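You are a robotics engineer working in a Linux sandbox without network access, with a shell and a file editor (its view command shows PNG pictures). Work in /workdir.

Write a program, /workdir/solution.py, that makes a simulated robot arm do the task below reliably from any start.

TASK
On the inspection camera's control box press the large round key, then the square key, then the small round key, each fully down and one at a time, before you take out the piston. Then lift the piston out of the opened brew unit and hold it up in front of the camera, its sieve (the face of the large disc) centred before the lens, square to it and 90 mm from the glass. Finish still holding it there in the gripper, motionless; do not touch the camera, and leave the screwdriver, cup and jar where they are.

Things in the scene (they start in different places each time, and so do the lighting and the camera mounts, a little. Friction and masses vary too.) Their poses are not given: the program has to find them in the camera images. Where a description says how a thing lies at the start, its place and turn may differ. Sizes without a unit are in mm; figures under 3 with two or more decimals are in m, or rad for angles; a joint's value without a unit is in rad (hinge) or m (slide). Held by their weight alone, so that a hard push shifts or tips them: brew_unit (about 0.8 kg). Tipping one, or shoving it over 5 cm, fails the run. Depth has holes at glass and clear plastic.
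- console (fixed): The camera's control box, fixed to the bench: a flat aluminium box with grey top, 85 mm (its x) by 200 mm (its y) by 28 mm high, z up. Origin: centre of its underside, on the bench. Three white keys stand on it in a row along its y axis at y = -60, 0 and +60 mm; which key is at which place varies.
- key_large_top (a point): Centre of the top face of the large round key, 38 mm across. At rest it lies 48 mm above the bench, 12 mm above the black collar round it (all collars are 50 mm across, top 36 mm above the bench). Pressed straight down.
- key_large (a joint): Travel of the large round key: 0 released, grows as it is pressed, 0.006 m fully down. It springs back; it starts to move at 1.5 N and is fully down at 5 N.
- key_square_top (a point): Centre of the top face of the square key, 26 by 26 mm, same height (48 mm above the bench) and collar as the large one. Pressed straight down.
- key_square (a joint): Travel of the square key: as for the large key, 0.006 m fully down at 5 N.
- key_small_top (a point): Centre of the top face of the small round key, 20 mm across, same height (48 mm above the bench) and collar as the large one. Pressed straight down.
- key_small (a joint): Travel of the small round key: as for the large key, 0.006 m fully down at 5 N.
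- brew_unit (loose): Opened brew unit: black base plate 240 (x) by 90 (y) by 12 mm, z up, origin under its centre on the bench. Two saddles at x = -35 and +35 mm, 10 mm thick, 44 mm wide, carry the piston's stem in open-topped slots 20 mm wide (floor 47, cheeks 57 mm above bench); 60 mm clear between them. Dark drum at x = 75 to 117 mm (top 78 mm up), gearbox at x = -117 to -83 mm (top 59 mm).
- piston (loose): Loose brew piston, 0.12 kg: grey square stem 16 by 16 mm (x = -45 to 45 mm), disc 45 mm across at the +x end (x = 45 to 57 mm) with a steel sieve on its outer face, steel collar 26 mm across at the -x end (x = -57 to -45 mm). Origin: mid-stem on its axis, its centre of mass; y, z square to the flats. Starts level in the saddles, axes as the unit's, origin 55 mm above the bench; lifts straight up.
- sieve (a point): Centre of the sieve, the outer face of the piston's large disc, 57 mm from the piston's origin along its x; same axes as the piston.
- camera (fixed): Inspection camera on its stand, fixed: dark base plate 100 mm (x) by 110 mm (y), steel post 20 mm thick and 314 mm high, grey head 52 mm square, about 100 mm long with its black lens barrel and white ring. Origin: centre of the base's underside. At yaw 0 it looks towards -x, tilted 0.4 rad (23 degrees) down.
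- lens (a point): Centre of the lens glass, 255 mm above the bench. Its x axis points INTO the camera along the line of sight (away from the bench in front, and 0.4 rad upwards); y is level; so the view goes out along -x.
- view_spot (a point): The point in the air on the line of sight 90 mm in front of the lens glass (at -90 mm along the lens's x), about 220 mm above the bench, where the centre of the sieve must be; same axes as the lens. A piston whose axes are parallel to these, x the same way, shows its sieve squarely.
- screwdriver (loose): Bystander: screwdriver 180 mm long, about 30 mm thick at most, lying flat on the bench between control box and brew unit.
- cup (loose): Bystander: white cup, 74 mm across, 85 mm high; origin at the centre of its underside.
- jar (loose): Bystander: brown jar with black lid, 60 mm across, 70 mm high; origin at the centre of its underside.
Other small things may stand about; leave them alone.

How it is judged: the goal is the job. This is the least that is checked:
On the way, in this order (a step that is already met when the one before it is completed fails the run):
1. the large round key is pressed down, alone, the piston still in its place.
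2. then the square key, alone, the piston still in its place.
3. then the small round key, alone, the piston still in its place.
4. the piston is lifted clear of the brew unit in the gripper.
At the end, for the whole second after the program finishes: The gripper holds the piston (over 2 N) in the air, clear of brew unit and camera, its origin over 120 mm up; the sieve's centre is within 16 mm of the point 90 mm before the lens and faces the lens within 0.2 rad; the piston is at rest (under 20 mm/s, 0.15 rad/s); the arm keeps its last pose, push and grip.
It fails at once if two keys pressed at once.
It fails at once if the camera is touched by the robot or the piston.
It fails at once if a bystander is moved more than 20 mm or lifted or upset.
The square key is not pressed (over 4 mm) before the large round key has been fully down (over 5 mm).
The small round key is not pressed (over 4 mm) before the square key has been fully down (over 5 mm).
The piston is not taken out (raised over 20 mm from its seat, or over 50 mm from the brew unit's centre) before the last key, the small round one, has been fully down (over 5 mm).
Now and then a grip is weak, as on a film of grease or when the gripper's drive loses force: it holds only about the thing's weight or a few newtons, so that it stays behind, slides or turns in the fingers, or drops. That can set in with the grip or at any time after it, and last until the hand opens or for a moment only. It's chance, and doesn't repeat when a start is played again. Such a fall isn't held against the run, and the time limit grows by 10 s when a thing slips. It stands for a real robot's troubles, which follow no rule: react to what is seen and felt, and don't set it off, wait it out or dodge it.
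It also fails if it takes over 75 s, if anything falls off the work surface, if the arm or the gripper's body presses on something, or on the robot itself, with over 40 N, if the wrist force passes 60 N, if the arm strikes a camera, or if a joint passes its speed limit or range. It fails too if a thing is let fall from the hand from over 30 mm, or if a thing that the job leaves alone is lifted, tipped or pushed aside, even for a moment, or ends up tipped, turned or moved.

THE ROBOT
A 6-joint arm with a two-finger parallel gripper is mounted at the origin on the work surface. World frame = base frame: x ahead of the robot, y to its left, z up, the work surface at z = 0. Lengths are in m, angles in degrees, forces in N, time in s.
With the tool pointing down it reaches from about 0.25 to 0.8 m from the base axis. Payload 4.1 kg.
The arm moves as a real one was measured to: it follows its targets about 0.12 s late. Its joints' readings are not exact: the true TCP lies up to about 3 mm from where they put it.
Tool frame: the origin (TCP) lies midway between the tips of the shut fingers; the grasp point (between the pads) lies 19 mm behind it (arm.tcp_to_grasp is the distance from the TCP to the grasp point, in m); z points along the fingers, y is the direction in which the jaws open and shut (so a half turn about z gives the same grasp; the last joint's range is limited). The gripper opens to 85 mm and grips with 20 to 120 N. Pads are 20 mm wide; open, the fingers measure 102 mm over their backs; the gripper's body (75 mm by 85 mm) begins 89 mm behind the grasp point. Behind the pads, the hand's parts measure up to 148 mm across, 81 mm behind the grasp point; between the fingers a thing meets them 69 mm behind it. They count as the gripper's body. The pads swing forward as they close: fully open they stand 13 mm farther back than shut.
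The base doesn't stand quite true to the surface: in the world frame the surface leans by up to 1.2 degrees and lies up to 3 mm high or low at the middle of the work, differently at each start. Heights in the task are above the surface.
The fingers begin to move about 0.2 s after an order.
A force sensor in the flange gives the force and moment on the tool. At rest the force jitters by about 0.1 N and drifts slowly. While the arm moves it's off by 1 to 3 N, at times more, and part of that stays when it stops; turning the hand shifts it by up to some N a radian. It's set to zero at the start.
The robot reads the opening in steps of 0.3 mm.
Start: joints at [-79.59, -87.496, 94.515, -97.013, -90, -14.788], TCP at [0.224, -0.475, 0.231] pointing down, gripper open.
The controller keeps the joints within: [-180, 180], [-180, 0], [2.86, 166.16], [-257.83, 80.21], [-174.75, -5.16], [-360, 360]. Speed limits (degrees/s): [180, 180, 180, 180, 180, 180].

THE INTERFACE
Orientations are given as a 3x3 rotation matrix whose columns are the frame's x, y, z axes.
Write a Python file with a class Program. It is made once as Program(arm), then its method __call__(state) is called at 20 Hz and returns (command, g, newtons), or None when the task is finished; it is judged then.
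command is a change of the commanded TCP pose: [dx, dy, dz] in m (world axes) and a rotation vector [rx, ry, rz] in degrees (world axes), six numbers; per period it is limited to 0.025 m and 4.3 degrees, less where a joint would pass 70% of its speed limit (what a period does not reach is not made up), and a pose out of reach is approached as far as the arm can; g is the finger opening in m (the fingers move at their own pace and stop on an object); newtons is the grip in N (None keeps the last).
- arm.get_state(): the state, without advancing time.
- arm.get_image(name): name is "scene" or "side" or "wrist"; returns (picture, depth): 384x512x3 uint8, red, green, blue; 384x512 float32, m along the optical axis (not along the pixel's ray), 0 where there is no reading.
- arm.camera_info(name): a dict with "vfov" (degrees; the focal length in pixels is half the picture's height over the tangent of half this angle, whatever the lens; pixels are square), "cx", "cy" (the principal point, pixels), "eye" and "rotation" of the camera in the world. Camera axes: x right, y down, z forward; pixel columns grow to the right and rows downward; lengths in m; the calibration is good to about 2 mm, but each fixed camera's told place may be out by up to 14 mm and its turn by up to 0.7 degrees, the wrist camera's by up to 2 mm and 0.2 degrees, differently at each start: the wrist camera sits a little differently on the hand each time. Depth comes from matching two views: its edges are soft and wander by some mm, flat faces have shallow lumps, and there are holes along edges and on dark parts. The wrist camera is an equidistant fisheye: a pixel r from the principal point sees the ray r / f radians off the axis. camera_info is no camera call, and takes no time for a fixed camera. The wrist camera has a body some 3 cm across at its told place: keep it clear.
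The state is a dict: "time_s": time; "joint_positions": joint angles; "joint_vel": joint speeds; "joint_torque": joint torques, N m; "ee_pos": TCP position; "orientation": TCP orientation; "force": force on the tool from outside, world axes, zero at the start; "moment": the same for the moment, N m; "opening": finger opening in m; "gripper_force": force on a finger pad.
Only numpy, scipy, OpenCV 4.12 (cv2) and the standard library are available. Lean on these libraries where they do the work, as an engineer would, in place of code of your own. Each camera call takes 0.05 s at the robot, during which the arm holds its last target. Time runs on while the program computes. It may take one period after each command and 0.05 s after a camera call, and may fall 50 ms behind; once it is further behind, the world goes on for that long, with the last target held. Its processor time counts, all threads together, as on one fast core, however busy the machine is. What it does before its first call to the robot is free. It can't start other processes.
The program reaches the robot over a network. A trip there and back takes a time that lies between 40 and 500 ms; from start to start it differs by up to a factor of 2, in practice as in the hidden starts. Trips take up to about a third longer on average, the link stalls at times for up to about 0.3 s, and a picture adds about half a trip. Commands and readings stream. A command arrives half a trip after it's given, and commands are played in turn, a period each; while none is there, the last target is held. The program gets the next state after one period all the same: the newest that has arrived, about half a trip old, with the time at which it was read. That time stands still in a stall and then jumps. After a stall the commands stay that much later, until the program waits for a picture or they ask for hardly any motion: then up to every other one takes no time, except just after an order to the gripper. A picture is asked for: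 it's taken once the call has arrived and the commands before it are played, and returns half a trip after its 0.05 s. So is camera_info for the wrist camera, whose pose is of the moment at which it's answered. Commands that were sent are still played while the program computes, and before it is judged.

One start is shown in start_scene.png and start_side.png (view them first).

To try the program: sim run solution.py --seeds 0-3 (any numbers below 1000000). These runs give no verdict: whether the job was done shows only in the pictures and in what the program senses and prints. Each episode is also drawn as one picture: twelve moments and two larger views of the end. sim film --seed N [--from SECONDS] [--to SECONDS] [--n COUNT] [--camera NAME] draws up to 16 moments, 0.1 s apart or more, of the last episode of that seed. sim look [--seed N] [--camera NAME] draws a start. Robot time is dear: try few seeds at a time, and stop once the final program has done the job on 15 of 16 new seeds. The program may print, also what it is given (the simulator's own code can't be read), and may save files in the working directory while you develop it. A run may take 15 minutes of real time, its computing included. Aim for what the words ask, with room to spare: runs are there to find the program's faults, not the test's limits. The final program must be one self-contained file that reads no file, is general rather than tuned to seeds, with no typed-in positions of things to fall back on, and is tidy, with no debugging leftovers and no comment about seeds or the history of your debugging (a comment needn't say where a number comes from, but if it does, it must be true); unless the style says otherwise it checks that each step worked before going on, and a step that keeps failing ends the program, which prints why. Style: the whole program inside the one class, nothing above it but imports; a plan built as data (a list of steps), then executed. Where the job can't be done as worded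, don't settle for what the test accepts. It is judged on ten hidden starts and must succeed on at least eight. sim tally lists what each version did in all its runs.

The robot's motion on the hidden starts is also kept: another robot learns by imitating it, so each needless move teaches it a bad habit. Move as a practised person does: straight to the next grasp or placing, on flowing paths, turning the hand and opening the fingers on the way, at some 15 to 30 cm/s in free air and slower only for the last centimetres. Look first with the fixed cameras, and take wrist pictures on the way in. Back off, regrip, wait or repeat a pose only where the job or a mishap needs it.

View /workdir/start_scene.png

View /workdir/start_side.png

```bash
cd /workdir; ls -la; sim --help; nproc; python3 -c "import sys;print(sys.version)"; python3 -c "import matplotlib; print('mpl')"
```

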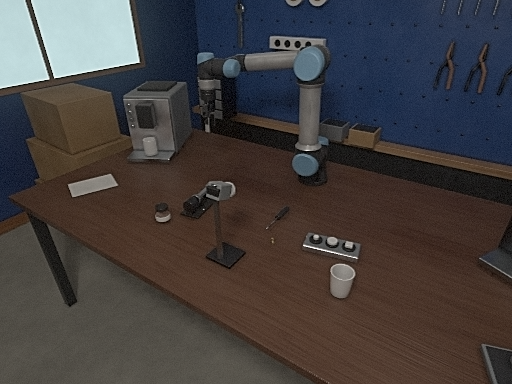

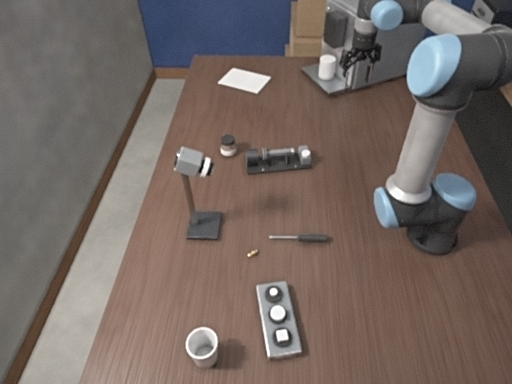

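```text
total 564
drwxr-xr-x  3 agent agent   4096 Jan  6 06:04 .
drwxr-xr-x 23 root  root    4096 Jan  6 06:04 ..
drwxr-xr-x  2 agent agent   4096 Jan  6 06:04 pics
-rw-r--r--  1 agent agent 302308 Jan  1  1970 start_scene.png
-rw-r--r--  1 agent agent 259519 Jan  1  1970 start_side.png
usage: sim [-h] {run,look,film,tally} ...

positional arguments:
  {run,look,film,tally}

options:
  -h, --help            show this help message and exit
4
3.13.15 (main, Aug  5 2026, 12:25:43) [GCC 15.3.0]
Traceback (most recent call last):
  File "<string>", line 1, in <module>
    import matplotlib; print('mpl')
    ^^^^^^^^^^^^^^^^^
ModuleNotFoundError: No module named 'matplotlib'
```

```bash
cd /workdir; sim run --help; sim look --help; sim film --help; sim tally --help; ls pics; python3 -c "import cv2,scipy,numpy;print(cv2.__version__,scipy.__version__,numpy.__version__)"
```

```text
usage: sim run [-h] [--seeds SEEDS] [--film] program

positional arguments:
  program

options:
  -h, --help     show this help message and exit
  --seeds SEEDS
  --film
usage: sim look [-h] [--seed SEED] [--camera CAMERA]

options:
  -h, --help       show this help message and exit
  --seed SEED
  --camera CAMERA
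usage: sim film [-h] [--seed SEED] [--from START] [--to STOP] [--n N]
                [--camera CAMERA]

options:
  -h, --help       show this help message and exit
  --seed SEED
  --from START
  --to STOP
  --n N
  --camera CAMERA
usage: sim tally [-h] [program]

positional arguments:
  program

options:
  -h, --help  show this help message and exit
4.12.0 1.16.1 2.3.5
```

```bash
cd /workdir; mkdir -p data; cat > grab.py <<'E'
import numpy as np, pickle, time, os
class Program:
    def __init__(self, arm):
        self.arm=arm
    def __call__(self, s):
        d={'state':s}
        for n in ('side','scene','wrist','side'):
            im=self.arm.get_image(n)
            k=n if n not in d else n+'2'
            d[k]=(im,self.arm.camera_info(n))
            print(n,self.arm.get_state()['time_s'],d[k][1])
        print(s, self.arm.tcp_to_grasp, [a for a in dir(self.arm) if a[0]!='_'])
        pickle.dump(d,open('data/g_%d.pkl'%time.time_ns(),'wb'))
        return None
E
time sim run grab.py --seeds 0-5; ls data pics
```

```text
seed 0: ran (2.14 s)
  peaks (forces smoothed over 0.04 s; joint_speed as a share of its limit): {'wrist_N': 0.04, 'joint_speed': 0.0}
  printed:
    side 0.1333 {'vfov': 52.36026402131822, 'cx': 258.58280556362433, 'cy': 187.102129013116, 'eye': array([0.4928417 , 0.76138566, 0.98526827]), 'rotation': array([[-0.99357896, -0.09431041,  0.0625012 ],
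           [-0.11143197,  0.72005475, -0.68491172],
           [ 0.01959002, -0.68747851, -0.72594044]])}
    scene 0.375 {'vfov': 59.17709760013279, 'cx': 253.75978989275688, 'cy': 195.39983267629577, 'eye': array([1.42395229, 0.59770282, 0.85129436]), 'rotation': array([[-0.57919188,  0.43084212, -0.69203456],
           [ 0.81484345,  0.33077709, -0.47604271],
           [ 0.02380993, -0.8396199 , -0.54265229]])}
    wrist 0.625 {'vfov': 65.70646984690485, 'cx': 256.75019953093516, 'cy': 193.33451911414087, 'eye': array([ 0.27359358, -0.54512888,  0.42079306]), 'rotation': array([[-9.04929623e-01, -4.09184760e-01, -1.16919668e-01],
           [-4.25561192e-01,  8.69963674e-01,  2.49120208e-01],
           [-2.20328858e-04,  2.75192729e-01, -9.61389054e-01]])}
    side 0.8 {'vfov': 52.36026402131822, 'cx': 258.58280556362433, 'cy': 187.102129013116, 'eye': array([0.4928417 , 0.76138566, 0.98526827]), 'rotation': array([[-0.99357896, -0.09431041,  0.0625012 ],
           [-0.11143197,  0.72005475, -0.68491172],
           [ 0.01959002, -0.68747851, -0.72594044]])}
    {'time_s': 0.0, 'joint_positions': array([-79.59002569, -87.49684326,  94.51534707, -97.01321387,
           -90.00021046, -14.78849906]), 'joint_vel': array([ 0.08499259, -0.04586575, -0.20377995, -0.05747719, -0.17177198,
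           -0.00986885]), 'joint_torque': array([-2.03212319e-01, -2.44506629e+01, -2.30016375e+01, -2.53887670e+00,
           -5.79176538e-03,  3.54508970e-03]), 'ee_pos': array([ 0.22351092, -0.47502847,  0.23116081]), 'orientation': array([[ 4.25755182e-01, -9.04838397e-01, -2.02953067e-05],
           [-9.04838393e-01, -4.25755182e-01,  9.01433857e-05],
           [-9.02060287e-05, -2.00150409e-05, -9.99999996e-01]]), 'force': array([0., 0., 0.]), 'moment': array([-8.26500659e-05, -1.16291283e-03,  7.03458066e-04]), 'gripper_force': 0.0, 'opening': 0.085412} 0.0188 ['IKError', 'camera_info', 'get_image', 'get_state', 'tcp_to_grasp']
seed 1: ran (2.01 s)
  peaks (forces smoothed over 0.04 s; joint_speed as a share of its limit): {'wrist_N': 0.02, 'joint_speed': 0.0}
  printed:
    side 0.1167 {'vfov': 52.36026402131822, 'cx': 258.58280556362433, 'cy': 187.102129013116, 'eye': array([0.50868001, 0.78688731, 0.98923532]), 'rotation': array([[-0.99730634, -0.05614008,  0.04720547],
           [-0.0731786 ,  0.71771656, -0.69247948],
           [ 0.0049957 , -0.69406861, -0.71989152]])}
    scene 0.2917 {'vfov': 59.17709760013279, 'cx': 253.75978989275688, 'cy': 195.39983267629577, 'eye': array([1.44294875, 0.58892873, 0.78071209]), 'rotation': array([[-0.56299541,  0.41794203, -0.71299413],
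           [ 0.82626407,  0.30342536, -0.47457427],
           [ 0.01799597, -0.85630457, -0.51615757]])}
    wrist 0.5167 {'vfov': 65.70646984690485, 'cx': 256.75019953093516, 'cy': 193.33451911414087, 'eye': array([ 0.27359134, -0.54512963,  0.42079145]), 'rotation': array([[-9.04929624e-01, -4.09184737e-01, -1.16919744e-01],
           [-4.25561191e-01,  8.69963697e-01,  2.49120131e-01],
           [-2.20222235e-04,  2.75192692e-01, -9.61389065e-01]])}
    side 0.675 {'vfov': 52.36026402131822, 'cx': 258.58280556362433, 'cy': 187.102129013116, 'eye': array([0.50868001, 0.78688731, 0.98923532]), 'rotation': array([[-0.99730634, -0.05614008,  0.04720547],
           [-0.0731786 ,  0.71771656, -0.69247948],
           [ 0.0049957 , -0.69406861, -0.71989152]])}
    {'time_s': 0.0, 'joint_positions': array([-79.58933814, -87.49615571,  94.51534707, -97.01321387,
           -90.00021046, -14.78781151]), 'joint_vel': array([ 0.00044033,  0.04008937, -0.11988175, -0.03830722,  0.2123291 ,
            0.1464898 ]), 'joint_torque': array([ 3.99932606e-01, -2.48335414e+01, -2.29567334e+01, -2.52181187e+00,
            3.45936678e-02,  8.17297546e-03]), 'ee_pos': array([ 0.22351677, -0.4750266 ,  0.23115472]), 'orientation': array([[ 4.25755182e-01, -9.04838397e-01, -2.24648144e-05],
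           [-9.04838392e-01, -4.25755182e-01,  1.01945596e-04],
           [-1.01808801e-04, -2.30768394e-05, -9.99999995e-01]]), 'force': array([0., 0., 0.]), 'moment': array([0.01347882, 0.00898536, 0.00507897]), 'gripper_force': 0.0, 'opening': 0.085412} 0.0188 ['IKError', 'camera_info', 'get_image', 'get_state', 'tcp_to_grasp']
seed 2: ran (2.01 s)
  peaks (forces smoothed over 0.04 s; joint_speed as a share of its limit): {'wrist_N': 0.02, 'joint_speed': 0.0}
  printed:
    side 0.125 {'vfov': 52.36026402131822, 'cx': 258.58280556362433, 'cy': 187.102129013116, 'eye': array([0.48720656, 0.78054406, 1.02270667]), 'rotation': array([[-0.99288931, -0.08162662,  0.08664826],
           [-0.11878437,  0.7271496 , -0.67612405],
           [-0.00781653, -0.6816088 , -0.73167503]])}
    scene 0.2833 {'vfov': 59.17709760013279, 'cx': 253.75978989275688, 'cy': 195.39983267629577, 'eye': array([1.43748345, 0.60828947, 0.83110472]), 'rotation': array([[-0.57791267,  0.44488655, -0.68417315],
           [ 0.81607219,  0.30828637, -0.48886162],
           [-0.0065667 , -0.84085401, -0.54122215]])}
    wrist 0.5167 {'vfov': 65.70646984690485, 'cx': 256.75019953093516, 'cy': 193.33451911414087, 'eye': array([ 0.2735943 , -0.54513196,  0.42078738]), 'rotation': array([[-9.04929620e-01, -4.09184720e-01, -1.16919832e-01],
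           [-4.25561199e-01,  8.69963657e-01,  2.49120254e-01],
           [-2.20196614e-04,  2.75192841e-01, -9.61389022e-01]])}
    side 0.6667 {'vfov': 52.36026402131822, 'cx': 258.58280556362433, 'cy': 187.102129013116, 'eye': array([0.48720656, 0.78054406, 1.02270667]), 'rotation': array([[-0.99288931, -0.08162662,  0.08664826],
           [-0.11878437,  0.7271496 , -0.67612405],
           [-0.00781653, -0.6816088 , -0.73167503]])}
    {'time_s': 0.0, 'joint_positions': array([-79.58933814, -87.49615571,  94.51534707, -97.01321387,
           -90.00021046, -14.78781151]), 'joint_vel': array([-0.05780864, -0.07291825,  0.13466739,  0.07143768,  0.12103948,
           -0.1377428 ]), 'joint_torque': array([-3.42679841e-01, -2.43871384e+01, -2.30098467e+01, -2.54236341e+00,
           -1.22544027e-02, -6.35601375e-03]), 'ee_pos': array([ 0.22351677, -0.4750266 ,  0.23115472]), 'orientation': array([[ 4.25755182e-01, -9.04838397e-01, -2.24648144e-05],
           [-9.04838392e-01, -4.25755182e-01,  1.01945596e-04],
           [-1.01808801e-04, -2.30768394e-05, -9.99999995e-01]]), 'force': array([0., 0., 0.]), 'moment': array([-0.00020692,  0.00195818,  0.00147665]), 'gripper_force': 0.0, 'opening': 0.085412} 0.0188 ['IKError', 'camera_info', 'get_image', 'get_state', 'tcp_to_grasp']
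seed 3: ran (1.97 s)
  peaks (forces smoothed over 0.04 s; joint_speed as a share of its limit): {'wrist_N': 0.02, 'joint_speed': 0.0}
  printed:
    side 0.1083 {'vfov': 52.36026402131822, 'cx': 258.58280556362433, 'cy': 187.102129013116, 'eye': array([0.45244125, 0.79819509, 0.9788108 ]), 'rotation': array([[-0.99462273, -0.06061386,  0.08397377],
           [-0.10253428,  0.69042821, -0.71609748],
           [-0.01457243, -0.72085702, -0.69293059]])}
    scene 0.2583 {'vfov': 59.17709760013279, 'cx': 253.75978989275688, 'cy': 195.39983267629577, 'eye': array([1.42572387, 0.60132861, 0.84037648]), 'rotation': array([[-0.57748259,  0.455889  , -0.6772585 ],
           [ 0.81623801,  0.30573067, -0.490188  ],
           [-0.01641262, -0.83587916, -0.54866807]])}
    wrist 0.4833 {'vfov': 65.70646984690485, 'cx': 256.75019953093516, 'cy': 193.33451911414087, 'eye': array([ 0.27359389, -0.54512929,  0.42079232]), 'rotation': array([[-9.04929627e-01, -4.09184723e-01, -1.16919767e-01],
           [-4.25561183e-01,  8.69963641e-01,  2.49120339e-01],
           [-2.20291007e-04,  2.75192889e-01, -9.61389008e-01]])}
    side 0.6333 {'vfov': 52.36026402131822, 'cx': 258.58280556362433, 'cy': 187.102129013116, 'eye': array([0.45244125, 0.79819509, 0.9788108 ]), 'rotation': array([[-0.99462273, -0.06061386,  0.08397377],
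           [-0.10253428,  0.69042821, -0.71609748],
           [-0.01457243, -0.72085702, -0.69293059]])}
    {'time_s': 0.0, 'joint_positions': array([-79.58933814, -87.49615571,  94.51534707, -97.01321387,
           -89.99952291, -14.78781151]), 'joint_vel': array([-0.09258768,  0.09519886,  0.01757305,  0.08943377, -0.03824751,
           -0.08452009]), 'joint_torque': array([-5.37162589e-01, -2.48425984e+01, -2.29638220e+01, -2.51440196e+00,
           -3.25832870e-02, -1.28235864e-03]), 'ee_pos': array([ 0.22352041, -0.47502593,  0.23115472]), 'orientation': array([[ 4.25755182e-01, -9.04838397e-01, -1.06623601e-05],
           [-9.04838392e-01, -4.25755180e-01,  1.04114023e-04],
           [-9.87459203e-05, -3.46793718e-05, -9.99999995e-01]]), 'force': array([0., 0., 0.]), 'moment': array([-0.01061113,  0.00166199,  0.00808913]), 'gripper_force': 0.0, 'opening': 0.085412} 0.0188 ['IKError', 'camera_info', 'get_image', 'get_state', 'tcp_to_grasp']
seed 4: ran (1.95 s)
  peaks (forces smoothed over 0.04 s; joint_speed as a share of its limit): {'wrist_N': 0.03, 'joint_speed': 0.0}
  printed:
    side 0.1167 {'vfov': 52.36026402131822, 'cx': 258.58280556362433, 'cy': 187.102129013116, 'eye': array([0.51937065, 0.75945211, 1.00485089]), 'rotation': array([[-0.99828237, -0.05423115,  0.02216521],
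           [-0.05466428,  0.72612702, -0.6853841 ],
           [ 0.02107441, -0.68541851, -0.72784431]])}
    scene 0.2583 {'vfov': 59.17709760013279, 'cx': 253.75978989275688, 'cy': 195.39983267629577, 'eye': array([1.44861995, 0.63167871, 0.81859426]), 'rotation': array([[-0.56649695,  0.41669282, -0.71094887],
           [ 0.82406259,  0.28495118, -0.48961585],
           [-0.00143369, -0.86323225, -0.50480494]])}
    wrist 0.475 {'vfov': 65.70646984690485, 'cx': 256.75019953093516, 'cy': 193.33451911414087, 'eye': array([ 0.27358935, -0.54512944,  0.42079168]), 'rotation': array([[-9.04929548e-01, -4.09184909e-01, -1.16919730e-01],
           [-4.25561352e-01,  8.69963650e-01,  2.49120016e-01],
           [-2.20235942e-04,  2.75192582e-01, -9.61389096e-01]])}
    side 0.625 {'vfov': 52.36026402131822, 'cx': 258.58280556362433, 'cy': 187.102129013116, 'eye': array([0.51937065, 0.75945211, 1.00485089]), 'rotation': array([[-0.99828237, -0.05423115,  0.02216521],
           [-0.05466428,  0.72612702, -0.6853841 ],
           [ 0.02107441, -0.68541851, -0.72784431]])}
    {'time_s': 0.0, 'joint_positions': array([-79.58933814, -87.49615571,  94.51534707, -97.01321387,
           -90.00021046, -14.78781151]), 'joint_vel': array([-0.01535637,  0.04514065, -0.0328433 , -0.09171736, -0.07142198,
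            0.03796844]), 'joint_torque': array([ 3.41859707e-01, -2.49825014e+01, -2.29520008e+01, -2.51465155e+00,
            1.03384402e-02, -4.81675607e-03]), 'ee_pos': array([ 0.22351677, -0.4750266 ,  0.23115472]), 'orientation': array([[ 4.25755182e-01, -9.04838397e-01, -2.24648144e-05],
           [-9.04838392e-01, -4.25755182e-01,  1.01945596e-04],
           [-1.01808801e-04, -2.30768394e-05, -9.99999995e-01]]), 'force': array([0., 0., 0.]), 'moment': array([ 0.00188233, -0.00352059,  0.01647462]), 'gripper_force': 0.0, 'opening': 0.085412} 0.0188 ['IKError', 'camera_info', 'get_image', 'get_state', 'tcp_to_grasp']
seed 5: ran (1.92 s)
  peaks (forces smoothed over 0.04 s; joint_speed as a share of its limit): {'wrist_N': 0.02, 'joint_speed': 0.0}
  printed:
    side 0.1083 {'vfov': 52.36026402131822, 'cx': 258.58280556362433, 'cy': 187.102129013116, 'eye': array([0.4712955 , 0.76442963, 1.01182352]), 'rotation': array([[-0.99593053, -0.04834591,  0.07605952],
           [-0.08741669,  0.72351158, -0.68475493],
           [-0.02192484, -0.68861722, -0.72479351]])}
    scene 0.25 {'vfov': 59.17709760013279, 'cx': 253.75978989275688, 'cy': 195.39983267629577, 'eye': array([1.43410485, 0.58574417, 0.8338195 ]), 'rotation': array([[-0.59734277,  0.40937745, -0.68963158],
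           [ 0.80129569,  0.34032555, -0.49204038],
           [ 0.03326901, -0.84651558, -0.53132339]])}
    wrist 0.45 {'vfov': 65.70646984690485, 'cx': 256.75019953093516, 'cy': 193.33451911414087, 'eye': array([ 0.27359587, -0.54513146,  0.42078864]), 'rotation': array([[-9.04929659e-01, -4.09184672e-01, -1.16919704e-01],
           [-4.25561117e-01,  8.69963758e-01,  2.49120042e-01],
           [-2.20197616e-04,  2.75192594e-01, -9.61389093e-01]])}
    side 0.5917 {'vfov': 52.36026402131822, 'cx': 258.58280556362433, 'cy': 187.102129013116, 'eye': array([0.4712955 , 0.76442963, 1.01182352]), 'rotation': array([[-0.99593053, -0.04834591,  0.07605952],
           [-0.08741669,  0.72351158, -0.68475493],
           [-0.02192484, -0.68861722, -0.72479351]])}
    {'time_s': 0.0, 'joint_positions': array([-79.58933814, -87.49684326,  94.51534707, -97.01390142,
           -90.00021046, -14.78849906]), 'joint_vel': array([ 0.06012917,  0.17900935, -0.11827249, -0.12468128,  0.02844291,
           -0.00391797]), 'joint_torque': array([-3.26743247e-01, -2.42471513e+01, -2.30366198e+01, -2.54160575e+00,
           -1.71155077e-02,  4.13450031e-03]), 'ee_pos': array([ 0.22351729, -0.47502943,  0.23116201]), 'orientation': array([[ 4.25766040e-01, -9.04833288e-01, -1.81279624e-05],
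           [-9.04833285e-01, -4.25766040e-01,  7.83406879e-05],
           [-7.86035330e-05, -1.69520207e-05, -9.99999997e-01]]), 'force': array([0., 0., 0.]), 'moment': array([-0.01585502, -0.00557638, -0.00135265]), 'gripper_force': 0.0, 'opening': 0.085412} 0.0188 ['IKError', 'camera_info', 'get_image', 'get_state', 'tcp_to_grasp']
6 run
data:
g_1799215516016217245.pkl
g_1799215516066863127.pkl
g_1799215516321828829.pkl
g_1799215516935557756.pkl
g_1799215522031519803.pkl
g_1799215522131402646.pkl

pics:

real	0m23.105s
user	0m0.038s
sys	0m0.012s
```

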